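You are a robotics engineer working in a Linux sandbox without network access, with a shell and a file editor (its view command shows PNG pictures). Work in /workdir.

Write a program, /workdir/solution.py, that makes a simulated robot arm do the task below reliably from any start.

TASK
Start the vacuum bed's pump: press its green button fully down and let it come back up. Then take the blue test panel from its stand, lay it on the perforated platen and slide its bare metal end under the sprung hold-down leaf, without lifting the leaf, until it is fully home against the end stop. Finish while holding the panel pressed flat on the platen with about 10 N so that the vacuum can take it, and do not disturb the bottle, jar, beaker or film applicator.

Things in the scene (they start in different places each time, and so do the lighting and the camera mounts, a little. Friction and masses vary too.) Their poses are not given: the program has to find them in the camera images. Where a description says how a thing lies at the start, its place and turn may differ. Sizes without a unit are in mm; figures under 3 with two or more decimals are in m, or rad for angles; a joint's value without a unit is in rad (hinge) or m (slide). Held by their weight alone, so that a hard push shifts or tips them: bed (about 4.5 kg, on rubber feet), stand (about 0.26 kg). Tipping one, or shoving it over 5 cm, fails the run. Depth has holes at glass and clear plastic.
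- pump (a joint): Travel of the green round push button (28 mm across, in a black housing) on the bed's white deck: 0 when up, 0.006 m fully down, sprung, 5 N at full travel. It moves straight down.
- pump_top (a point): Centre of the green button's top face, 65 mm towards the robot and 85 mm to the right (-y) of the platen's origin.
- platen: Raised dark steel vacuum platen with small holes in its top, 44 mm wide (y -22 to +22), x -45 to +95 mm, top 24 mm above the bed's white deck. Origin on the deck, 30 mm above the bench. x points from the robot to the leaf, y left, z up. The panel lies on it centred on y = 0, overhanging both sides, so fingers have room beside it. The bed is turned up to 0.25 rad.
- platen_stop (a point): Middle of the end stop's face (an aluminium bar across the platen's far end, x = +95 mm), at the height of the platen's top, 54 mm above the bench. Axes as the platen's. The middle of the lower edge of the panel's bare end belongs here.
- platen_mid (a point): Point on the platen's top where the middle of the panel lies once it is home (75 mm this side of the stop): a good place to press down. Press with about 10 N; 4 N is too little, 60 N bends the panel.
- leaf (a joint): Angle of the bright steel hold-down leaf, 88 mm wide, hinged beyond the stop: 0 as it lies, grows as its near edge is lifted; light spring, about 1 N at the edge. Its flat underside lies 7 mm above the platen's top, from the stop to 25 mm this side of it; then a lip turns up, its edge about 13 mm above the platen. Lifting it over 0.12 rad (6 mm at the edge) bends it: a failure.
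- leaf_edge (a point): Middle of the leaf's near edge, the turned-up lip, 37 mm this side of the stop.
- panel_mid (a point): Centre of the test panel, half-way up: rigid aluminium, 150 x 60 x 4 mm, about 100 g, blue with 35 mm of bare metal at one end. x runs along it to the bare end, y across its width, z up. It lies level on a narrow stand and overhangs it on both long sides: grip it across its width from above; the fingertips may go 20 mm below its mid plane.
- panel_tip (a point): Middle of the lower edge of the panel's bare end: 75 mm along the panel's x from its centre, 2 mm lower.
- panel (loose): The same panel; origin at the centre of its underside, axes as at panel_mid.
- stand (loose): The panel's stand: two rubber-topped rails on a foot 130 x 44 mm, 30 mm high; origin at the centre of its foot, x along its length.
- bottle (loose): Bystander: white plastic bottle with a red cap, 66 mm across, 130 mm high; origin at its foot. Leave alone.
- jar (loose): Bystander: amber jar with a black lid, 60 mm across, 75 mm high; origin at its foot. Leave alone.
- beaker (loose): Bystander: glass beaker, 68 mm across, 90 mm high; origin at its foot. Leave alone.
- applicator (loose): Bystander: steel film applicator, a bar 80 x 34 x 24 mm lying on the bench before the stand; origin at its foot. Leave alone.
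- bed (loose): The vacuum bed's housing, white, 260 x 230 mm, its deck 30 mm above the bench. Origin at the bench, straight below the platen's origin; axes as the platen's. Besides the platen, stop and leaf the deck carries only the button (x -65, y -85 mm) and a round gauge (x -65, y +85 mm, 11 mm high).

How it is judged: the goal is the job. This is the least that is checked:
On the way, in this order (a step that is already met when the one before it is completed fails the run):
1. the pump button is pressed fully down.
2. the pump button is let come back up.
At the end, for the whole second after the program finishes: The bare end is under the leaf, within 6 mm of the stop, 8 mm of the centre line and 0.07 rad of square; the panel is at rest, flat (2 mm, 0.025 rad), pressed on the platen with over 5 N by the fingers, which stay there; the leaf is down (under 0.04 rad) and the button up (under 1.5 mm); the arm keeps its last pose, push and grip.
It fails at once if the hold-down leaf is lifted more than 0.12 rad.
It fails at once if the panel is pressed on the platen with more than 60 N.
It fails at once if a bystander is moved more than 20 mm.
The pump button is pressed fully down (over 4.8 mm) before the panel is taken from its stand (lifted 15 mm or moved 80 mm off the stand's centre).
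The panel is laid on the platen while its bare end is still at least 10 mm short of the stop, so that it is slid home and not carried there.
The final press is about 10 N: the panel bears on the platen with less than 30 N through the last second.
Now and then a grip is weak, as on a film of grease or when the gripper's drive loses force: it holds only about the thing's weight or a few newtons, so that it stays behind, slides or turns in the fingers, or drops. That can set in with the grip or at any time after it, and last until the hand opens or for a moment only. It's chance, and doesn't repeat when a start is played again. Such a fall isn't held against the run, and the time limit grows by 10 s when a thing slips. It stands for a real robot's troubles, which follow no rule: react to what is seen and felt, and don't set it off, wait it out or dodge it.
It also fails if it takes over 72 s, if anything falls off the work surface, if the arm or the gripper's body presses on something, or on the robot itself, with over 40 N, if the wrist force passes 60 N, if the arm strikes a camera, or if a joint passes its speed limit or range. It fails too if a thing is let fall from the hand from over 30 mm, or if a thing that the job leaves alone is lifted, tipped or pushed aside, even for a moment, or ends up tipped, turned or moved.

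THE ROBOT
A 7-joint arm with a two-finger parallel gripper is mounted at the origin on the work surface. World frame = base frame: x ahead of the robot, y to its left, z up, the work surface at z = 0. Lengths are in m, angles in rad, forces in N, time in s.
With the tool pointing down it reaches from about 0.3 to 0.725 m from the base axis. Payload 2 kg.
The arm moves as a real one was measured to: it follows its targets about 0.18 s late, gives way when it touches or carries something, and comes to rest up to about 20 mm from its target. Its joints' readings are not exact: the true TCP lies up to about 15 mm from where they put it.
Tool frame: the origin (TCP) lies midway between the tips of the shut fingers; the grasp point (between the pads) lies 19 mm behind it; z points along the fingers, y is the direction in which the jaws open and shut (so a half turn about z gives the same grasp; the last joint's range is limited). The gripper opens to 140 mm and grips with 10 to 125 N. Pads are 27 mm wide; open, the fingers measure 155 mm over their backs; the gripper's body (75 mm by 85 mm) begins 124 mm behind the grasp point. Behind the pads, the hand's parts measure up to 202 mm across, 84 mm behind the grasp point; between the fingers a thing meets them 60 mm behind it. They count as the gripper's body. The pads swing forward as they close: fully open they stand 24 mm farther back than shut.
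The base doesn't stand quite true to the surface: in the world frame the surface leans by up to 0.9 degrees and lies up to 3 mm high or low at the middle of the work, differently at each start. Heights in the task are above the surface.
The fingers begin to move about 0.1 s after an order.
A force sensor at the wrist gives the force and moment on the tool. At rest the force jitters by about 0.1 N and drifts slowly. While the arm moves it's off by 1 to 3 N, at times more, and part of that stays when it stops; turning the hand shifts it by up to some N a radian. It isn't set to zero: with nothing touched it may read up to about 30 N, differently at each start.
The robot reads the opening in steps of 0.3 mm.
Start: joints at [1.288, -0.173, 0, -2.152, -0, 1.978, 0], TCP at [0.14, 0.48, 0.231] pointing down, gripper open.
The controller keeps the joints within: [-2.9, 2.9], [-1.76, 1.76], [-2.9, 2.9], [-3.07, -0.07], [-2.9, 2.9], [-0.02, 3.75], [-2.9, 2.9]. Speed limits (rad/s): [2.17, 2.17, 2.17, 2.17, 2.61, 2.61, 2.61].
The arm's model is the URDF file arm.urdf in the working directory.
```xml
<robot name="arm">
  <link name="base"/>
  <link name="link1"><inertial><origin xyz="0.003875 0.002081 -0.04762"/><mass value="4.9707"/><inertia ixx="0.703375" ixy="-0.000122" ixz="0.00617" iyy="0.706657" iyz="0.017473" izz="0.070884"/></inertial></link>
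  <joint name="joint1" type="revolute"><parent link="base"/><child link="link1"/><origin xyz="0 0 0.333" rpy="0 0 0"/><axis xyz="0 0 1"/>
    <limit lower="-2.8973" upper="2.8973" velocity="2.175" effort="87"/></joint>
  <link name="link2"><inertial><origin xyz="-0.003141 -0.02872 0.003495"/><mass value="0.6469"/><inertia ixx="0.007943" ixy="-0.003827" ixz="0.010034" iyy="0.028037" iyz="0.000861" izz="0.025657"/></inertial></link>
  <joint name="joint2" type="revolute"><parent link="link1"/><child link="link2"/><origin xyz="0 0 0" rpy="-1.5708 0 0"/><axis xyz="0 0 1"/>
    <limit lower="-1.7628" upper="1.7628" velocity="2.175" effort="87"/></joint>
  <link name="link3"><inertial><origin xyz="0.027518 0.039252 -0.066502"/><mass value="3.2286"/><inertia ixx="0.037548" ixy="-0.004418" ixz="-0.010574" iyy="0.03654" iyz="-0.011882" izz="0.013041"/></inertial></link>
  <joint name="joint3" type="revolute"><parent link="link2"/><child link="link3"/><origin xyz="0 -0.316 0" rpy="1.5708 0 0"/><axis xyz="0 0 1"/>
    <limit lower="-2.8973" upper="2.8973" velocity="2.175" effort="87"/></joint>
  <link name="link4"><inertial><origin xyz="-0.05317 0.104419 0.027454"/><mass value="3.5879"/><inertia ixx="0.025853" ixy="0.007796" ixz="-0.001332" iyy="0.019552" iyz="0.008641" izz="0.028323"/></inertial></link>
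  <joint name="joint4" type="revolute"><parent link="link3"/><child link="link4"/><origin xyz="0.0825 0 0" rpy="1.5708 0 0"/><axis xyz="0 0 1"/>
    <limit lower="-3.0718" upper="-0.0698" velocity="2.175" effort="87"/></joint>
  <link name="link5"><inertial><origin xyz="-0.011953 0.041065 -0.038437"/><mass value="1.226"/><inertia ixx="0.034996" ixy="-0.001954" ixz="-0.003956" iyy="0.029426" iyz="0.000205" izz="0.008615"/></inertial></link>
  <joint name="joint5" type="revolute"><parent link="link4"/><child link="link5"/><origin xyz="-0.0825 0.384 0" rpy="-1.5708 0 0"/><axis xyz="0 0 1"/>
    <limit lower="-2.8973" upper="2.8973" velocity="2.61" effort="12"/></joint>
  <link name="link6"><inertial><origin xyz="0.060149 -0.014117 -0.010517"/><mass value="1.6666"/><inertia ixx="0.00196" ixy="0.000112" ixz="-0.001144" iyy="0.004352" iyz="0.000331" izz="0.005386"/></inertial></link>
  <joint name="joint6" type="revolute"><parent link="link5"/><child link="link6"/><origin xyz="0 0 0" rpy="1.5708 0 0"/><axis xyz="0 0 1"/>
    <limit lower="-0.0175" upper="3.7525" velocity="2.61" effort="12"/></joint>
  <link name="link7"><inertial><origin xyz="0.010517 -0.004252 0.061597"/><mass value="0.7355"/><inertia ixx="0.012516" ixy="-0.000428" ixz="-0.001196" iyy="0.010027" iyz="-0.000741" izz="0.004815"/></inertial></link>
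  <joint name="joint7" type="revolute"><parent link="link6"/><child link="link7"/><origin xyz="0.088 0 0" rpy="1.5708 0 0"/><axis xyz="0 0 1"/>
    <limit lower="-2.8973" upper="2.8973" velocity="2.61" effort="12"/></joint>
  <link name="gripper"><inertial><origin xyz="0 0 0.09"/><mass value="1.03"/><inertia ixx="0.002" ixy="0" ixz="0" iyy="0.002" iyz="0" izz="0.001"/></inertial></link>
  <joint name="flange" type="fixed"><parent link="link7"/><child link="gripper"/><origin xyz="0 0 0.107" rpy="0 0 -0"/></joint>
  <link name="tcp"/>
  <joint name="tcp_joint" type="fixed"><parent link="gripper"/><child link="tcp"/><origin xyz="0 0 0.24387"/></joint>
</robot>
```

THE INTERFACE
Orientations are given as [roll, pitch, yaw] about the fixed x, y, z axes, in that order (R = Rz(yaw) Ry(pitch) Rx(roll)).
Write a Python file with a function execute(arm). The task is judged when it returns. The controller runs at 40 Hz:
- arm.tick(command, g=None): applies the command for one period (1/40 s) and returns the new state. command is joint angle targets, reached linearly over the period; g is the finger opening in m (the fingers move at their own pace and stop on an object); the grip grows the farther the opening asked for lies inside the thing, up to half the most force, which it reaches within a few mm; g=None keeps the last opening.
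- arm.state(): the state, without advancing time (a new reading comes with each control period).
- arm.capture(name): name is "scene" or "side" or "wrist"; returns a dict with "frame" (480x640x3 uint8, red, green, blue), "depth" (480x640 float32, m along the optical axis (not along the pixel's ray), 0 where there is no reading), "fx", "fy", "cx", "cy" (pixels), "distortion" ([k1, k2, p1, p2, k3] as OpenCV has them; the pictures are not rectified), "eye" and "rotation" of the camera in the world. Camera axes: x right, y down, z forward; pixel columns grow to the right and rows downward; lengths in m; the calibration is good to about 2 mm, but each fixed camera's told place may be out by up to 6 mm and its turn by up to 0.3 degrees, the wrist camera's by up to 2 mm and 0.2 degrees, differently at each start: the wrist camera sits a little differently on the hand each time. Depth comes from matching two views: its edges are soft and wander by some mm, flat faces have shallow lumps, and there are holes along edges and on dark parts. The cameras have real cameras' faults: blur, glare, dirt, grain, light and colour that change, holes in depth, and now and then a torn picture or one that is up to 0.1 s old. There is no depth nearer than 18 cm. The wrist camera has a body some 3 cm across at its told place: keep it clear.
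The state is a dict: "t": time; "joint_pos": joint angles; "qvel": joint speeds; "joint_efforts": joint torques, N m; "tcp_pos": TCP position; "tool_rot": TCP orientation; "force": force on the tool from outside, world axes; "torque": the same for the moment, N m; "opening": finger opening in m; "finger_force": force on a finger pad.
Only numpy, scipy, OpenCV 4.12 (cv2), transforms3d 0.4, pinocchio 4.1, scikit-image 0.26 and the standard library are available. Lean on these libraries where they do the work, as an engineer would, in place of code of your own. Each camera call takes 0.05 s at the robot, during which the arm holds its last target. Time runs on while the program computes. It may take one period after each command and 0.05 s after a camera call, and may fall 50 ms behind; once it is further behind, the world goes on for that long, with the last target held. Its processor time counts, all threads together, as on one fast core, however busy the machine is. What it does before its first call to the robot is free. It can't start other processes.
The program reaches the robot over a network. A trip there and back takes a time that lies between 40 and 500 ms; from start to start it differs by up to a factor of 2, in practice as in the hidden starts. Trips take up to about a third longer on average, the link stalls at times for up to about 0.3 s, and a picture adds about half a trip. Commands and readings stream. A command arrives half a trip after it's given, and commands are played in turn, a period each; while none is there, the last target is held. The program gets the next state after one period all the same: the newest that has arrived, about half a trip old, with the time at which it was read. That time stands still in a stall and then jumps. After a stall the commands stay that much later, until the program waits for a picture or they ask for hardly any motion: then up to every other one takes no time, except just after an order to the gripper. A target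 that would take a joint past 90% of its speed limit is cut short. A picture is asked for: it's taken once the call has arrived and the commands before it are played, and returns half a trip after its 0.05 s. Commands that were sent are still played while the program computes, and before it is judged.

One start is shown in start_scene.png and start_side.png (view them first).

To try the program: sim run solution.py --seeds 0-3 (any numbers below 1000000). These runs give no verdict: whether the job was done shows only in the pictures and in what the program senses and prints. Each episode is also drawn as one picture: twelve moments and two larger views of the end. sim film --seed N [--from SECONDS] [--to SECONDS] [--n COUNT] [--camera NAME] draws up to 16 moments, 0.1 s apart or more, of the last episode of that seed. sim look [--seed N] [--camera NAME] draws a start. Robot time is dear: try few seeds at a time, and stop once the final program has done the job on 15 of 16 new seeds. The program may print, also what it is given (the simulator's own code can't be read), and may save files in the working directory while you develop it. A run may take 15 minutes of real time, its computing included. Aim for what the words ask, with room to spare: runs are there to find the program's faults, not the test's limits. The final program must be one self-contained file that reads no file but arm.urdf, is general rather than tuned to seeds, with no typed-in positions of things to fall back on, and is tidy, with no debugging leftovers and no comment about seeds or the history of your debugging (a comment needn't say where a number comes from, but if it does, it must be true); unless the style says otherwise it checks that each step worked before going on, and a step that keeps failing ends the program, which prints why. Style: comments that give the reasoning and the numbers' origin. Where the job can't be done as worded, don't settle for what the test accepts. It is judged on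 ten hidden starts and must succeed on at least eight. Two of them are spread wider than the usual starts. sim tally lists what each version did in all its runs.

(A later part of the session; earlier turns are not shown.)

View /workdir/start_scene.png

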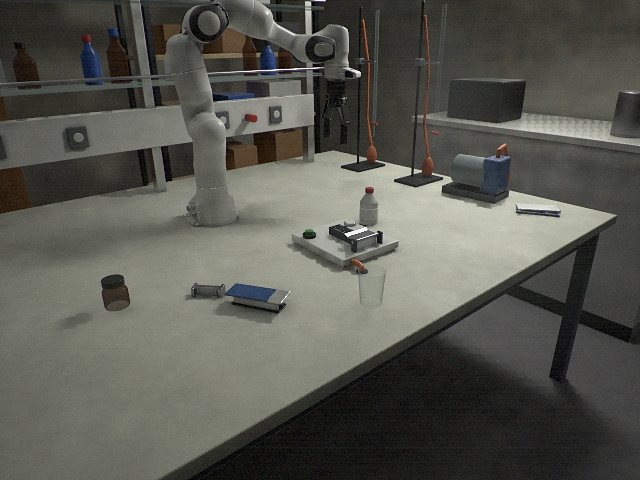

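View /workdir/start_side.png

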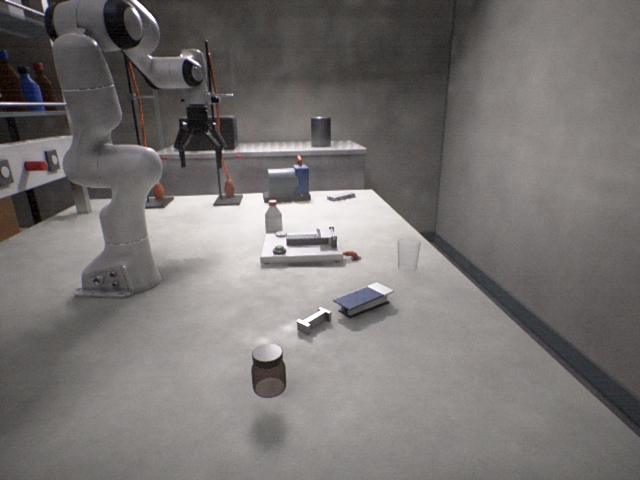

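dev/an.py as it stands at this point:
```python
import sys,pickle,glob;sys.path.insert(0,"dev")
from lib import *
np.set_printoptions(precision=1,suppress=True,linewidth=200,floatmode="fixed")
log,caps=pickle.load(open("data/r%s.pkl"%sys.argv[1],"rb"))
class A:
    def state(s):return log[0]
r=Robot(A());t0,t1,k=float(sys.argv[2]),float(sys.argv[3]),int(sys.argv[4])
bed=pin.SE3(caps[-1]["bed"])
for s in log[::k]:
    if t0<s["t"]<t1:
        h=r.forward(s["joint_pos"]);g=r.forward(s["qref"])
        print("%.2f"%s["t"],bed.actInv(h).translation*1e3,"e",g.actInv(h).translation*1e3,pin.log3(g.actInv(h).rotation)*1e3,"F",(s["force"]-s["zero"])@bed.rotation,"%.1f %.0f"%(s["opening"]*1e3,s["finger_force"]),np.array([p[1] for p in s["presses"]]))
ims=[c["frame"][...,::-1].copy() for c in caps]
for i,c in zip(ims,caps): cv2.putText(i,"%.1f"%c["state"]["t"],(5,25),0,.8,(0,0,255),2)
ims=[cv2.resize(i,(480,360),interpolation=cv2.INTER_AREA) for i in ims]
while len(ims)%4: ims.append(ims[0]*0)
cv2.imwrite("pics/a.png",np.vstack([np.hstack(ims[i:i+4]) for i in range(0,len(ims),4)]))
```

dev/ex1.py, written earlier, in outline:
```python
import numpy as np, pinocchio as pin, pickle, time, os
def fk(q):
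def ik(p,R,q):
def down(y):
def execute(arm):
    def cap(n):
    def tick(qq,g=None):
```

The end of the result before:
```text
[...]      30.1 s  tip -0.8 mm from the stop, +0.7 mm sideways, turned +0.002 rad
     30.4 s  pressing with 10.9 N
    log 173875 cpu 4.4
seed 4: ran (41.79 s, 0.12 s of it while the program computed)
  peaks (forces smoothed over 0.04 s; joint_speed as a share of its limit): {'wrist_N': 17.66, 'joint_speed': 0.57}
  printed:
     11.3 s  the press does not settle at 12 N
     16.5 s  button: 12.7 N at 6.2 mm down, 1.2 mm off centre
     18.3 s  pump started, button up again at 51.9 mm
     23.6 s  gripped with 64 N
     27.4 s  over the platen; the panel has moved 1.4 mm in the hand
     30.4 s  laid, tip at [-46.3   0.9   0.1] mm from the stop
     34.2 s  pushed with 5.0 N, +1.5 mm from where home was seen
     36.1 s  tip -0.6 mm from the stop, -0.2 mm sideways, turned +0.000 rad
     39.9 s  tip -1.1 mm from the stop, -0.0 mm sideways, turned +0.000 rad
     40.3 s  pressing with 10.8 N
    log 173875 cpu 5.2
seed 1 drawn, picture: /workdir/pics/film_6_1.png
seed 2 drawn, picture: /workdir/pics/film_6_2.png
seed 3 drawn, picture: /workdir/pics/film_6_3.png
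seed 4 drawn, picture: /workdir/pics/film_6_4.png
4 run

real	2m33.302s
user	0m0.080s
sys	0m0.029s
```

```bash
cd /workdir; ls -la data; python3 dev/an.py 173875 4 17 6 | cut -c1-150; sim film --seed 1 --from 24 --to 31 --n 6 --camera wrist
```

View /workdir/pics/film_6_1.png

```text
total 73988
drwxr-xr-x 2 agent agent     4096 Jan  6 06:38 .
drwxr-xr-x 5 agent agent     4096 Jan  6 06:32 ..
-rw-r--r-- 1 agent agent 22001349 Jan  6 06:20 ex1_0.pkl
-rw-r--r-- 1 agent agent 22384247 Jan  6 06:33 r171318.pkl
-rw-r--r-- 1 agent agent 31364276 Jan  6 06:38 r173875.pkl
4.28 [-69.3 -88.6  68.1] e [-3.7 -3.5  8.2] [-7.9 14.2  1.0] F [ 0.2  0.8 -2.4] 0.0 0 []
4.43 [-68.2 -87.6  57.3] e [-2.7 -2.5 -2.7] [-7.0 13.4  1.1] F [ 0.3  0.4 -1.8] 0.0 0 []
4.58 [-64.9 -85.3  59.8] e [ 0.6 -0.2 -0.1] [-0.7  2.6  1.3] F [0.0 1.4 0.7] 0.0 0 []
4.73 [-64.9 -84.6  60.5] e [0.6 0.5 0.5] [-0.1  1.5  1.3] F [ 0.1  1.0 -0.1] 0.0 0 []
4.87 [-64.8 -84.2  60.6] e [0.8 0.9 3.2] [0.5 0.6 1.1] F [0.1 0.4 0.1] 0.0 0 []
5.03 [-64.0 -83.5  62.4] e [1.6 1.6 8.5] [ 2.3 -2.6  0.6] F [-0.2  0.2 -0.1] 0.0 0 []
5.17 [-63.3 -82.9  64.1] e [ 2.2  2.2 10.1] [ 3.9 -5.4  0.3] F [-0.0  0.2  0.7] 0.0 0 [2.1]
5.33 [-64.5 -83.5  61.8] e [1.1 1.6 7.9] [ 4.1 -6.1 -0.2] F [ 0.0 -0.3 -0.3] 0.0 0 [4.6]
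5.47 [-64.8 -83.7  61.0] e [0.7 1.4 7.1] [ 4.2 -6.7 -0.3] F [ 0.2 -0.0 -0.1] 0.0 0 [7.1]
5.63 [-67.3 -85.1  59.1] e [-1.8 -0.0  5.1] [ 1.7 -2.5 -0.3] F [0.2 0.3 0.2] 0.0 0 [9.6]
5.78 [-70.5 -87.0  56.4] e [-4.9 -1.9  2.4] [-1.8  3.2 -0.3] F [-0.3 -0.2  0.3] 0.0 0 [12.1]
5.93 [-71.9 -87.9  53.2] e [-6.3 -2.9 -0.8] [-5.0  8.7 -0.5] F [1.5 1.0 1.8] 0.0 1 [14.5]
6.08 [-72.1 -88.0  50.4] e [-6.5 -3.0 -3.5] [-7.4 12.8 -0.5] F [1.5 1.2 3.5] 0.0 2 [16.6]
6.23 [-72.1 -88.0  48.0] e [-6.5 -3.0 -5.9] [-9.3 16.3 -0.5] F [-0.0  0.4 10.4] 0.0 6 [18.3]
6.38 [-71.9 -87.9  48.1] e [-6.3 -2.8 -5.9] [-9.3 16.1 -0.5] F [-2.7 -1.2 11.4] 0.0 6 [18.9]
6.53 [-71.9 -87.9  48.0] e [-6.3 -2.8 -6.0] [-9.4 16.3 -0.5] F [-3.0 -1.3 13.3] 0.0 7 [18.9]
6.67 [-71.9 -87.9  47.9] e [-6.3 -2.9 -6.0] [-9.4 16.4 -0.5] F [-3.1 -1.3 14.8] 0.0 7 [18.6]
6.83 [-71.9 -87.9  47.9] e [-6.3 -2.9 -6.1] [-9.5 16.4 -0.5] F [-3.2 -1.2 14.7] 0.0 7 [18.0]
6.98 [-71.9 -87.9  47.9] e [-6.3 -2.9 -6.1] [-9.5 16.4 -0.5] F [-3.2 -1.1 14.9] 0.0 7 [17.4]
7.13 [-71.9 -87.9  47.9] e [-6.3 -2.9 -6.0] [-9.4 16.3 -0.5] F [-3.5 -1.3 14.9] 0.0 7 [16.8]
7.28 [-71.8 -87.9  47.9] e [-6.2 -2.8 -6.0] [-9.3 16.2 -0.5] F [-3.9 -1.5 14.9] 0.0 7 [16.2]
7.42 [-71.8 -87.9  47.9] e [-6.2 -2.8 -6.0] [-9.2 16.0 -0.5] F [-4.5 -1.7 15.1] 0.0 7 [15.5]
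7.58 [-71.7 -87.8  47.9] e [-6.1 -2.8 -6.0] [-9.2 15.9 -0.5] F [-5.1 -1.9 15.3] 0.0 7 [14.9]
7.73 [-71.7 -87.8  48.0] e [-6.1 -2.7 -6.0] [-9.1 15.7 -0.5] F [-5.7 -2.3 15.4] 0.0 8 [14.2]
7.88 [-71.6 -87.8  48.0] e [-6.0 -2.7 -6.0] [-8.9 15.5 -0.5] F [-6.3 -2.6 15.5] 0.0 8 [13.5]
8.03 [-71.6 -87.7  48.0] e [-6.0 -2.7 -6.0] [-8.9 15.4 -0.5] F [-6.9 -2.7 15.7] 0.0 8 [12.7]
8.18 [-71.5 -87.7  48.0] e [-5.9 -2.6 -5.9] [-8.8 15.2 -0.5] F [-7.4 -3.1 15.7] 0.0 8 [11.9]
8.33 [-71.4 -87.7  48.0] e [-5.8 -2.6 -5.9] [-8.6 15.0 -0.5] F [-8.0 -3.1 15.7] 0.0 8 [11.2]
8.48 [-71.4 -87.6  48.1] e [-5.8 -2.6 -5.9] [-8.5 14.8 -0.5] F [-8.6 -3.5 15.0] 0.0 7 [10.4]
8.62 [-71.3 -87.6  48.1] e [-5.7 -2.5 -5.8] [-8.4 14.6 -0.5] F [-8.9 -3.6 14.5] 0.0 7 [9.8]
8.76 [-71.2 -87.6  48.2] e [-5.6 -2.5 -5.8] [-8.3 14.5 -0.5] F [-9.3 -4.0 14.1] 0.0 7 [9.3]
8.93 [-71.2 -87.5  48.2] e [-5.6 -2.4 -5.8] [-8.2 14.2 -0.5] F [-9.9 -4.2 13.5] 0.0 7 [8.9]
9.08 [-71.1 -87.5  48.2] e [-5.5 -2.4 -5.7] [-8.1 14.1 -0.5] F [-10.2  -4.2  13.2] 0.0 6 [8.6]
9.23 [-71.1 -87.5  48.3] e [-5.5 -2.4 -5.7] [-8.0 14.0 -0.5] F [-10.1  -4.3  12.7] 0.0 6 [8.3]
9.38 [-71.1 -87.5  48.3] e [-5.5 -2.4 -5.7] [-8.0 13.9 -0.5] F [-10.3  -4.2  12.3] 0.0 6 [8.2]
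9.53 [-71.0 -87.5  48.3] e [-5.5 -2.4 -5.7] [-8.0 13.9 -0.5] F [-10.2  -4.3  12.0] 0.0 6 [8.2]
9.68 [-71.0 -87.5  48.3] e [-5.4 -2.4 -5.7] [-8.0 13.9 -0.5] F [-10.3  -4.1  11.6] 0.0 6 [8.2]
9.82 [-63.4 -84.1  49.7] e [ 2.2  0.9 -4.3] [ 3.4 -6.4 -1.8] F [-3.2 -1.8  4.5] 0.0 2 [8.8]
9.98 [-58.3 -82.4  49.8] e [ 7.2  2.7 -4.1] [ 10.7 -19.0  -3.7] F [-3.5 -1.7  4.5] 0.0 2 [10.3]
10.12 [-58.5 -82.5  49.2] e [ 7.1  2.6 -4.7] [ 10.3 -18.4  -3.7] F [-2.4 -0.5  4.3] 0.0 2 [12.0]
10.26 [-58.5 -82.5  49.2] e [ 7.1  2.6 -4.7] [ 10.3 -18.4  -3.7] F [-2.6 -0.7  4.6] 0.0 2 [13.6]
10.42 [-58.5 -82.5  49.1] e [ 7.1  2.6 -4.8] [ 10.3 -18.3  -3.7] F [-2.4 -0.3  4.5] 0.0 2 [15.1]
10.57 [-58.8 -82.7  48.5] e [ 6.8  2.4 -5.4] [  9.6 -17.2  -3.7] F [0.3 0.9 4.8] -0.0 2 [16.7]
10.73 [-59.0 -82.8  48.1] e [ 6.6  2.3 -5.8] [  9.2 -16.6  -3.6] F [1.5 1.4 6.1] -0.0 3 [18.2]
10.88 [-59.0 -82.8  48.0] e [ 6.6  2.3 -5.9] [  9.2 -16.5  -3.6] F [1.0 1.3 7.5] -0.0 4 [19.5]
11.03 [-59.0 -82.8  48.0] e [ 6.6  2.3 -6.0] [  9.1 -16.4  -3.6] F [1.0 1.2 9.1] -0.0 4 [20.4]
11.18 [-59.1 -82.8  47.9] e [ 6.5  2.3 -6.0] [  8.9 -16.3  -3.3] F [ 1.2  1.0 10.1] 0.0 5 [20.9]
11.33 [-59.1 -82.8  47.9] e [ 6.5  2.3 -0.0] [  8.7 -16.4  -2.9] F [ 1.2  0.9 10.9] 0.0 5 [15.3]
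11.48 [-59.1 -82.8  47.8] e [ 6.5  2.3 -0.0] [  8.5 -16.4  -2.6] F [ 1.2  1.0 11.3] 0.0 6 [0.1]
11.62 [-58.4 -82.4  48.7] e [ 7.1  2.7 -3.6] [  8.8 -17.8  -1.7] F [-2.5 -1.4  4.0] 0.0 2 []
11.78 [-58.2 -82.3  53.4] e [  7.4   2.8 -22.9] [  9.1 -19.6  -0.8] F [-1.6 -1.2  0.3] 0.0 1 []
11.93 [-55.1 -80.7  72.5] e [ 10.4   4.5 -11.6] [ 13.2 -28.1  -0.6] F [-0.2 -0.4  1.1] 0.0 0 []
12.08 [-56.0 -81.4  89.5] e [9.5 3.8 0.7] [  9.9 -24.0  -0.4] F [0.3 0.0 2.2] 0.0 0 []
12.22 [-57.5 -82.0  90.7] e [8.0 3.2 1.8] [  7.7 -20.4   0.6] F [-0.0 -0.0 -0.1] 0.0 0 []
12.30 [-58.9 -82.7  91.1] e [6.6 2.4 2.1] [  5.4 -16.6   1.0] F [-0.2 -0.1 -0.1] 0.0 0 []
12.53 [-62.0 -84.4  89.8] e [3.5 0.8 0.9] [ 0.7 -8.6  1.7] F [ 0.1 -0.3  0.1] 0.0 0 []
12.88 [-64.6 -85.8  88.0] e [ 0.9 -0.7 -0.9] [-2.5 -3.1  2.0] F [ 0.0 -0.0  0.2] 0.0 0 []
13.03 [-64.8 -85.9  88.0] e [ 0.7 -0.8 -1.0] [-2.8 -2.6  2.0] F [-0.1  0.1  0.2] 0.0 0 []
13.38 [-65.2 -86.1  87.9] e [ 0.3 -1.0  1.4] [-3.4 -1.6  1.8] F [-0.3  0.2  0.2] 0.0 0 []
13.53 [-65.6 -86.4  87.4] e [ 0.0 -1.2 22.4] [-3.9 -0.7  0.0] F [0.4 0.3 1.8] 0.0 0 []
13.68 [-69.3 -87.9  71.3] e [-3.6 -2.7 11.4] [-8.4  8.2  0.9] F [-1.4  0.6 -0.3] 0.0 0 []
13.82 [-67.9 -86.6  60.0] e [-2.2 -1.5  0.0] [-5.8  4.9  1.8] F [ 0.2 -0.1 -0.2] 0.0 0 []
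13.97 [-67.9 -86.6  59.3] e [-2.2 -1.4 -0.7] [-5.8  5.2  1.7] F [-0.1  0.1  0.2] 0.0 0 []
14.12 [-67.5 -86.2  59.4] e [-1.7 -1.0 -0.6] [-4.6  4.0  1.2] F [-0.0  0.1  0.1] 0.0 0 []
14.28 [-67.0 -85.7  59.6] e [-1.3 -0.5 -0.4] [-3.0  2.7  0.6] F [-0.1 -0.1  0.1] 0.0 0 []
14.43 [-66.5 -85.3  59.7] e [-0.8 -0.1  3.3] [-1.7  1.6  0.3] F [ 0.0 -0.1  0.2] 0.0 0 []
14.58 [-66.2 -84.9  59.2] e [-0.5  0.3  5.2] [-0.8  0.9  0.1] F [-0.1  0.0  0.9] 0.0 0 [0.0]
14.72 [-65.1 -84.1  56.3] e [0.6 1.0 2.3] [ 0.6 -0.9  0.1] F [ 0.1  0.3 -0.9] 0.0 0 [2.4]
14.88 [-65.0 -84.0  55.8] e [0.7 1.2 1.8] [ 0.9 -0.9  0.1] F [0.2 0.2 0.0] 0.0 0 [5.0]
15.03 [-66.0 -84.5  53.7] e [-0.3  0.7 -0.3] [-0.5  1.8  0.1] F [0.7 0.0 1.2] 0.0 1 [7.5]
15.18 [-66.2 -84.6  53.0] e [-0.5  0.6 -1.0] [0.1 0.7 0.2] F [1.1 0.3 1.9] 0.0 1 [9.8]
15.33 [-66.3 -84.6  52.0] e [-0.6  0.6 -2.0] [ 1.1 -0.8  0.2] F [2.4 0.6 2.4] 0.0 1 [11.9]
15.48 [-66.4 -84.6  50.3] e [-0.7  0.6 -3.7] [ 1.4 -1.3  0.3] F [2.1 0.7 3.6] 0.0 2 [13.8]
15.63 [-66.9 -84.8  48.6] e [-1.2  0.4 -5.3] [0.4 0.6 0.3] F [3.8 1.8 4.4] 0.0 2 [15.3]
15.78 [-66.8 -84.7  47.9] e [-1.0  0.4 -6.1] [-0.5  2.2  0.4] F [ 0.3 -0.1 10.5] 0.0 5 [16.6]
15.93 [-66.8 -84.7  47.8] e [-1.1  0.4 -6.2] [-0.6  2.3  0.3] F [ 0.4 -0.1 12.2] 0.0 6 [16.8]
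16.07 [-66.8 -84.7  47.8] e [-1.1  0.4 -6.2] [-0.6  2.4  0.3] F [ 0.3 -0.2 12.6] 0.0 6 [16.8]
16.23 [-66.8 -84.7  47.8] e [-1.1  0.4 -6.2] [-0.6  2.4  0.3] F [ 0.2 -0.1 12.8] 0.0 6 [16.6]
16.38 [-66.8 -84.7  47.8] e [-1.1  0.4 -6.2] [-0.6  2.4  0.3] F [ 0.3 -0.1 12.7] 0.0 6 [16.5]
16.52 [-66.8 -84.7  47.8] e [-1.1  0.4 -6.2] [-0.6  2.4  0.3] F [ 0.2 -0.3 12.8] 0.0 6 [16.3]
16.68 [-66.8 -84.7  47.8] e [-1.1  0.4  0.0] [-0.6  2.4  0.3] F [ 0.4 -0.1 12.8] 0.0 6 [1.0]
16.82 [-66.4 -84.5  48.1] e [-0.6  0.7 -0.4] [-0.1  1.5  0.3] F [-3.3 -2.0  9.0] 0.0 4 []
16.98 [-66.2 -84.4  48.3] e [ -0.5   0.8 -19.9] [0.1 1.1 0.3] F [-3.1 -1.8  4.9] 0.0 2 []
picture: /workdir/pics/part_0_1.png
```

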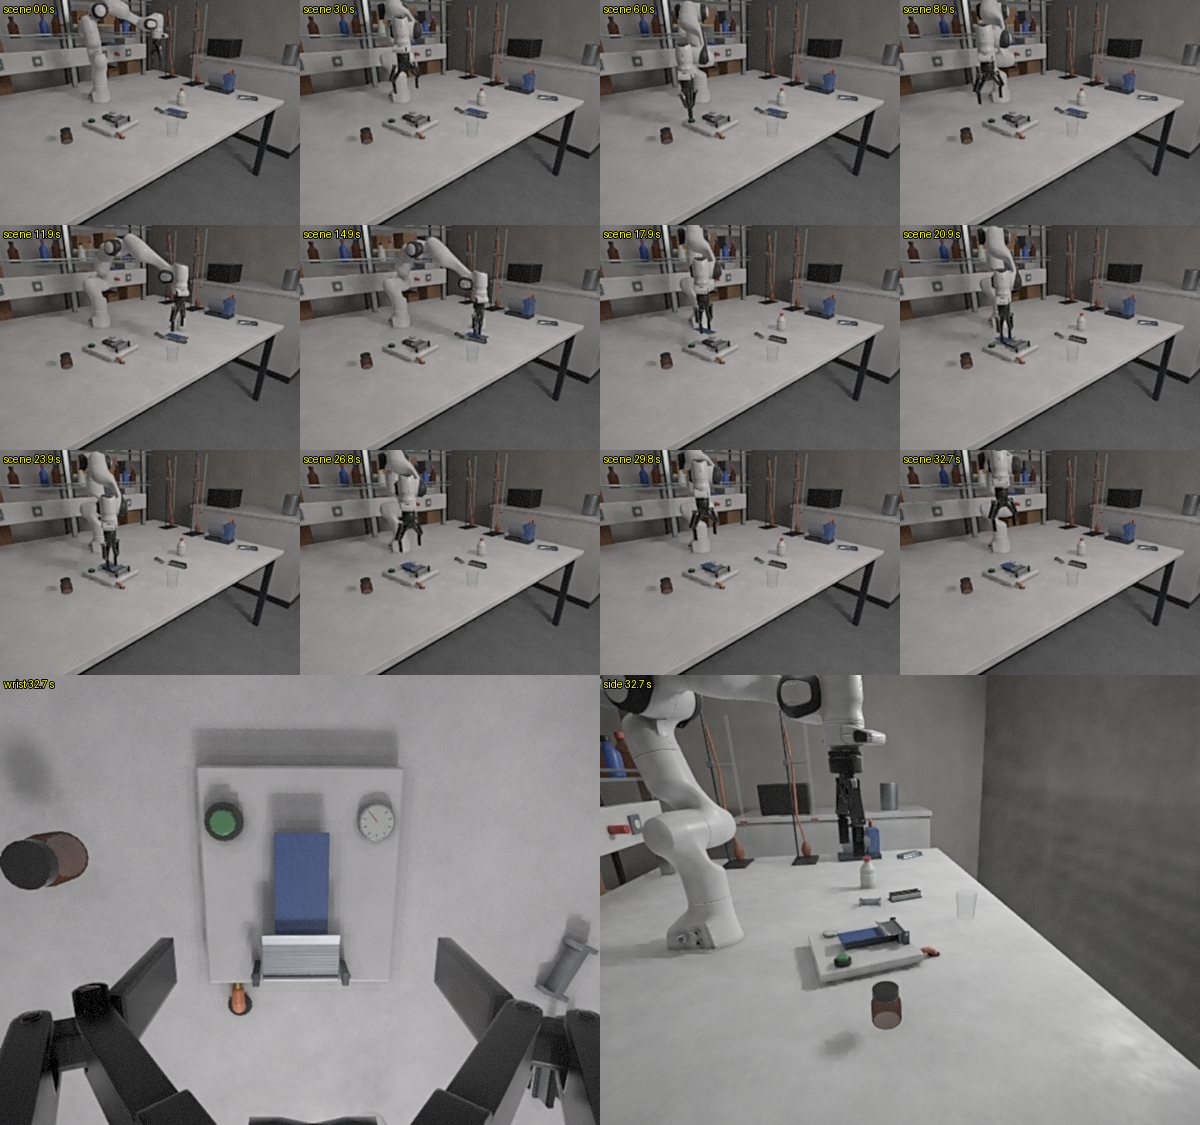

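```bash
cd /workdir; cat > dev/id3.py <<'E'
import pickle,numpy as np,sys
sys.path.insert(0,"dev")
from ex1 import *
from scipy.signal import savgol_filter
np.set_printoptions(precision=2,suppress=True,linewidth=160)
for tag in sys.argv[1:]:
    log,caps=pickle.load(open("data/r%s.pkl"%tag,"rb"))
    g=lambda k:np.array([l[k] for l in log])
    Q,V,E,T=g("joint_pos"),g("qvel"),g("joint_efforts"),g("t");free=np.array([not l["presses"] and l["finger_force"]<.5 for l in log])
    Acc=savgol_filter(V,7,2,deriv=1,delta=.025,axis=0)
    R=np.array([E[i]-pin.rnea(M,D,Q[i],V[i],Acc[i]) for i in range(len(Q))]);G=np.array([pin.computeGeneralizedGravity(M,D,q).copy() for q in Q])
    print(tag)
    for j in range(7):
      for lo,hi in [(.004,.03),(.03,.15),(.15,3)]:
        m=(abs(V[:,j])>lo)&(abs(V[:,j])<hi)&free&(abs(Acc).max(1)<1)
        p,n=R[m&(V[:,j]>0),j],R[m&(V[:,j]<0),j]
        if min(len(p),len(n))>2: print("  j%d v>%.3f f=%.2f bias=%.2f sd %.2f"%(j+1,lo,(np.median(p)-np.median(n))/2,(np.median(p)+np.median(n))/2,p.std()),end=" |")
      print()
    QR=g("qref");print("lag",[ (d,round(np.abs(QR[20-d:120-d]-Q[20:120]).mean()*1e3,1)) for d in range(4,14)])
    print(g("integ")[::80])
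E
python3 dev/id3.py 171318 173875
python3 - <<'E'
import pickle,numpy as np
np.set_printoptions(precision=1,suppress=True,linewidth=200)
log,caps=pickle.load(open("/workdir/data/r173875.pkl","rb"))
for s in log[::2]:
    if 3.6<s["t"]<5.8: print("%.2f"%s["t"],(s["qref"]-s["joint_pos"])*1e3,s["integ"]*10,s["qvel"]*100)
E
```

```text
171318
  j1 v>0.004 f=0.70 bias=-0.50 sd 0.04 |
  j2 v>0.004 f=0.99 bias=-1.59 sd 0.37 |  j2 v>0.030 f=1.14 bias=-1.11 sd 1.05 |  j2 v>0.150 f=1.90 bias=-2.10 sd 0.47 |
  j3 v>0.004 f=0.73 bias=0.01 sd 0.10 |
  j4 v>0.004 f=0.54 bias=0.66 sd 0.99 |  j4 v>0.030 f=1.14 bias=1.13 sd 0.11 |  j4 v>0.150 f=0.72 bias=0.84 sd 0.21 |
  j5 v>0.004 f=0.72 bias=0.07 sd 0.06 |
  j6 v>0.004 f=0.82 bias=-0.04 sd 0.19 |  j6 v>0.030 f=0.83 bias=-0.07 sd 0.03 |  j6 v>0.150 f=0.91 bias=-0.09 sd 0.04 |
  j7 v>0.004 f=0.45 bias=0.00 sd 0.01 |
lag [(4, np.float64(27.6)), (5, np.float64(23.4)), (6, np.float64(19.1)), (7, np.float64(14.8)), (8, np.float64(10.4)), (9, np.float64(6.5)), (10, np.float64(6.1)), (11, np.float64(9.1)), (12, np.float64(13.0)), (13, np.float64(17.3))]
[[ 0.    0.    0.    0.    0.    0.    0.  ]
 [-0.07 -0.1   0.45 -0.32  0.04 -0.35  0.12]
 [ 0.03 -0.31  0.43 -0.16 -0.38 -0.17  0.2 ]
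 [-0.05  0.27 -0.   -0.56 -0.4   0.12  0.2 ]
 [-0.19  0.28 -0.06 -0.52 -0.39 -0.25  0.16]
 [-0.14 -0.04  0.47 -0.55  0.16 -0.44  0.05]
 [ 0.15 -0.16  0.46 -0.14 -0.41 -0.04 -0.09]
 [ 0.1  -0.05  0.07 -0.15 -0.16 -0.31 -0.07]
 [-0.12 -0.94  0.15  0.29  0.25 -0.04  0.12]
 [-0.09 -0.2   0.41 -0.15  0.43 -0.02  0.2 ]
 [-0.32 -0.09  0.37 -0.46  0.44 -0.49 -0.09]
 [ 0.35 -0.14  0.71 -0.06  0.56 -0.8  -0.03]
 [-0.43  0.07  0.12 -0.43 -0.27 -0.08 -0.05]
 [-0.42  0.14  0.46 -0.21 -0.33  0.28 -0.14]]
173875
  j1 v>0.004 f=0.79 bias=-0.29 sd 0.24 |
  j2 v>0.004 f=0.96 bias=-1.53 sd 0.31 |  j2 v>0.150 f=0.89 bias=-1.51 sd 0.68 |

  j4 v>0.004 f=0.99 bias=0.84 sd 0.52 |
  j5 v>0.004 f=0.77 bias=0.03 sd 0.03 |
  j6 v>0.004 f=0.84 bias=-0.04 sd 0.23 |  j6 v>0.030 f=0.84 bias=-0.05 sd 0.05 |  j6 v>0.150 f=0.84 bias=-0.02 sd 0.05 |
  j7 v>0.004 f=0.46 bias=-0.00 sd 0.01 |
lag [(4, np.float64(23.4)), (5, np.float64(19.3)), (6, np.float64(15.1)), (7, np.float64(11.0)), (8, np.float64(6.9)), (9, np.float64(5.2)), (10, np.float64(7.6)), (11, np.float64(11.0)), (12, np.float64(15.0)), (13, np.float64(19.1))]
[[ 0.    0.    0.    0.    0.    0.    0.  ]
 [-0.22 -0.1   0.36 -0.37  0.04 -0.48  0.1 ]
 [ 0.08 -1.55  0.51  0.55 -0.29  0.09  0.2 ]
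 [-0.22 -1.41 -0.18  1.37 -0.37  0.71  0.17]
 [-0.59 -1.92 -0.54  2.77 -0.44  3.    0.11]
 [-0.62 -1.99 -0.36  2.46 -0.49  2.07  0.  ]
 [-0.22  0.69  0.36 -0.95 -0.03 -0.46 -0.11]
 [-0.54 -0.26  0.   -0.1   0.62 -0.05 -0.1 ]
 [-1.19 -0.3  -0.61  0.05  0.44  0.18 -0.1 ]
 [-0.41 -0.08 -0.07 -0.87  0.5  -0.41 -0.1 ]
 [ 0.17 -0.96  0.17  0.13 -0.5  -0.09  0.18]
 [ 0.11  0.59 -0.05 -0.76 -0.44 -0.07  0.21]
 [-0.17 -0.36 -0.35 -0.47  0.04 -0.32  0.14]
 [-0.48 -1.14  0.21  0.74  0.59 -0.15 -0.02]
 [-0.46 -1.31  0.34  0.16  0.46  0.11 -0.09]
 [-0.54 -1.07  0.09  0.57  0.38 -0.26 -0.08]
 [-0.31 -0.8   0.02  1.25  0.34 -0.57 -0.12]
 [-0.23 -0.63 -0.13 -0.51  0.15 -0.19  0.01]
 [-0.52 -0.45 -0.57 -0.05 -0.37  0.04  0.23]]
3.62 [ 1.5 -1.8 -1.6 -5.1 -5.3  7.3  3.4] [-1.  -7.3  5.8  0.6 -1.5 -3.6  1.3] [-0.  -1.3  0.3  0.1 -0.3  0.2 -0. ]
3.88 [ 1.5  1.6 -2.1 -6.  -3.5  9.4  3.4] [-1.  -7.2  5.7  0.2 -1.8 -3.4  1.4] [ 0.  -0.3  0.  -0.  -0.4  0.1 -0. ]
3.92 [  1.9   8.3  -2.1 -10.2  -3.3  20.    3.7] [-1.  -6.9  5.5 -0.2 -1.9 -3.3  1.4] [-0.1 -0.1  0.   0.  -0.3 -0.1 -0. ]
3.97 [  2.6  20.2  -2.1 -17.3  -2.9  38.5   4.2] [-1.1 -6.6  5.3 -0.7 -2.1 -3.2  1.5] [ 0.  -0.1 -0.   0.1 -0.1  0.  -0. ]
3.97 [  3.4  33.8  -2.1 -24.6  -2.7  59.    4.8] [-1.1 -6.5  5.2 -0.9 -2.2 -3.2  1.5] [ 0.  -0.1 -0.   0.1 -0.1  0.  -0. ]
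3.97 [  4.   44.1  -2.1 -29.7  -2.4  74.1   5.1] [-1.1 -6.5  5.2 -0.9 -2.2 -3.2  1.5] [ 0.  -0.1 -0.   0.1 -0.1  0.  -0. ]
3.97 [  4.2  48.2  -2.1 -31.6  -2.4  79.9   5.3] [-1.1 -6.5  5.2 -0.9 -2.2 -3.2  1.5] [ 0.  -0.1 -0.   0.1 -0.1  0.  -0. ]
4.18 [  4.2  36.5  -2.1 -17.7  -1.9  60.3   4.8] [-1.1 -6.5  5.2 -0.9 -2.2 -3.2  1.5] [  0.   18.7  -0.1 -13.1  -0.8  22.6   0.5]
4.23 [  4.2  26.5  -2.1 -12.1  -1.5  49.7   4.5] [-1.1 -6.7  5.1 -0.7 -2.4 -3.   1.5] [ 0.  21.   0.  -8.9 -0.9 19.   0.5]
4.28 [ 4.2 16.3 -2.1 -8.9 -1.1 41.4  4.3] [-1.  -7.5  5.   0.1 -2.5 -2.6  1.6] [-0.  19.8 -0.  -3.9 -0.6 14.   0.3]
4.33 [ 4.2  8.4 -2.1 -7.9 -1.  36.1  4.2] [-0.8 -8.7  4.9  1.3 -2.5 -2.   1.7] [ 0.  17.9  0.  -1.8  0.  14.7  0.3]
4.38 [ 4.2 -1.3 -2.1 -6.5 -1.  24.6  4. ] [ -0.7 -10.6   4.9   2.9  -2.6  -1.3   1.7] [ 0.1 15.1 -0.1 -3.1  0.  23.7  0.3]
4.43 [ 4.1 -7.2 -2.1 -5.1 -1.  12.9  3.9] [ -0.4 -12.1   4.9   4.1  -2.7  -0.5   1.8] [ 0.3  7.9  0.1 -2.1 -0.  20.1  0.3]
4.47 [ 4.  -8.6 -2.1 -4.7 -1.   6.7  3.7] [ -0.2 -13.7   5.    5.2  -2.7   0.1   1.8] [ 0.4 -1.3 -0.   0.2  0.1  9.   0.3]
4.53 [ 3.8 -6.4 -2.1 -4.7 -1.   4.   3.6] [  0.1 -14.7   5.    5.7  -2.7   0.5   1.9] [ 0.4 -7.2  0.   0.1  0.1  1.2  0.3]
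4.58 [ 3.5 -3.3 -2.1 -4.7 -1.   4.   3.4] [  0.4 -15.3   5.1   5.9  -2.8   0.7   1.9] [ 0.8 -4.5 -0.  -0.1 -0.1 -0.4  0.5]
4.61 [ 3.2 -2.2 -2.1 -4.7 -1.   4.   3.2] [  0.6 -15.5   5.1   5.7  -2.8   0.8   2. ] [ 0.8 -1.7 -0.  -0.  -0.   0.1  0.7]
4.68 [ 2.6 -2.  -2.1 -4.7 -1.   4.   2.6] [  0.8 -15.5   5.1   5.5  -2.9   0.9   2. ] [ 0.8 -0.1 -0.   0.3 -0.1  0.2  0.8]
4.73 [ 2.2 -2.  -2.1 -4.7 -1.   4.   2.2] [  0.9 -15.5   5.    5.2  -2.9   0.9   2.1] [ 0.6  0.1  0.  -0.1  0.1 -0.2  0.8]
4.78 [ 2.  -1.9 -2.1 -4.7 -1.   4.   1.9] [  1.  -15.4   4.9   4.9  -2.9   1.    2.1] [ 0.5  0.   0.  -0.1 -0.1  1.   0.7]
4.83 [ 1.7 -0.5 -2.1 -5.2 -1.   5.4  1.6] [  1.1 -15.4   4.8   4.6  -3.    1.    2.1] [ 0.4 -0.2 -0.   0.  -0.   1.   0.6]
4.87 [ 1.6  3.1 -2.1 -6.2 -1.1  9.5  1.5] [  1.1 -15.3   4.7   4.2  -3.    1.1   2.2] [ 0.2 -0.9 -0.  -0.1 -0.1  0.5  0.6]
4.91 [ 1.4  7.5 -2.1 -7.4 -1.3 14.4  1.3] [  1.1 -15.3   4.5   3.9  -3.1   1.1   2.2] [ 0.3 -1.7  0.   0.   0.1  0.1  0.5]
4.97 [ 1.1 11.5 -2.1 -8.1 -1.3 17.7  1. ] [  1.1 -15.1   4.3   3.5  -3.1   1.1   2.2] [ 0.3 -2.7 -0.  -0.1  0.  -0.   0.5]
5.03 [ 1.  13.5 -2.1 -8.3 -1.3 18.4  0.8] [  1.  -14.8   4.2   3.   -3.2   1.    2.2] [ 0.3 -2.9 -0.   0.  -0.   0.   0.6]
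5.08 [ 0.8 15.1 -2.1 -8.3 -1.3 18.4  0.4] [  1.  -14.6   4.    2.5  -3.2   0.9   2.3] [ 0.3 -2.5 -0.   0.1  0.  -0.1  0.6]
5.13 [ 0.6 16.2 -2.1 -8.3 -1.3 18.4  0.1] [  0.9 -14.5   3.8   2.2  -3.2   0.6   2.3] [ 0.3 -2.  -0.  -0.1 -0.1 -0.   0.6]
5.17 [ 0.5 16.7 -2.1 -8.3 -1.3 18.4 -0.1] [  0.9 -14.5   3.6   1.9  -3.3   0.4   2.3] [ 0.2 -0.1  0.  -0.1 -0.1  0.1  0.6]
5.23 [ 0.4 16.7 -2.1 -7.2 -1.2 17.5 -0.4] [  0.8 -14.5   3.4   1.6  -3.3   0.    2.3] [ 0.   0.3 -0.  -4.1 -0.1  4.   0.5]
5.28 [ 0.4 16.5 -2.1 -4.4 -1.1 14.4 -0.7] [  0.7 -14.5   3.2   1.3  -3.3  -0.3   2.3] [ 0.   0.7 -0.  -6.3 -0.4  7.9  0.6]
5.33 [ 0.4 16.2 -2.1 -1.5 -0.9 10.4 -1. ] [  0.5 -14.4   2.9   1.1  -3.4  -0.6   2.3] [-0.   0.1 -0.  -5.1 -0.4  7.1  0.6]
5.38 [ 0.4 16.2 -2.1  0.1 -0.7  8.1 -1.2] [  0.4 -14.3   2.7   1.   -3.4  -0.9   2.2] [ 0.   0.1  0.  -2.2 -0.4  3.7  0.5]
5.43 [ 0.3 16.2 -2.1  0.7 -0.5  7.4 -1.4] [  0.3 -14.2   2.5   1.   -3.4  -1.2   2.2] [-0.   0.   0.  -0.4 -0.2  0.2  0.2]
5.47 [ 0.3 16.2 -2.1  1.  -0.5  7.4 -1.5] [  0.2 -14.    2.3   1.1  -3.4  -1.6   2.2] [-0.   0.1  0.  -1.2  0.   0.1  0.1]
5.53 [ 0.3 16.2 -2.1  2.2 -0.5  7.4 -1.6] [  0.1 -13.9   2.    1.2  -3.5  -1.9   2.2] [ 0.   0.1 -0.1 -2.8 -0.  -0.   0.1]
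5.57 [ 0.3 16.2 -2.1  3.2 -0.5  7.4 -1.6] [ -0.1 -13.7   1.8   1.3  -3.5  -2.2   2.2] [ 0.  -0.   0.  -3.5 -0.1  0.1  0.1]
5.63 [ 0.3 16.2 -2.1  5.9 -0.4  7.4 -1.7] [ -0.2 -13.6   1.6   1.5  -3.5  -2.5   2.1] [-0.   0.   0.  -4.5 -0.1 -0.   0.2]
5.68 [ 0.3 16.2 -2.1  8.2 -0.3  7.4 -1.7] [ -0.3 -13.4   1.3   1.9  -3.5  -2.6   2.1] [-0.   0.1  0.  -5.  -0.1 -0.   0.1]
5.72 [ 0.3 16.2 -2.1 10.2 -0.3  7.4 -1.8] [ -0.4 -13.3   1.1   2.5  -3.5  -2.6   2.1] [ 0.   0.2 -0.1 -4.3 -0.4  0.   0.1]
5.78 [ 0.3 15.6 -2.  11.8 -0.1  7.4 -1.8] [ -0.6 -13.1   0.9   3.2  -3.5  -2.5   2.1] [-0.   2.  -0.1 -1.1 -0.2  0.1  0.1]
```

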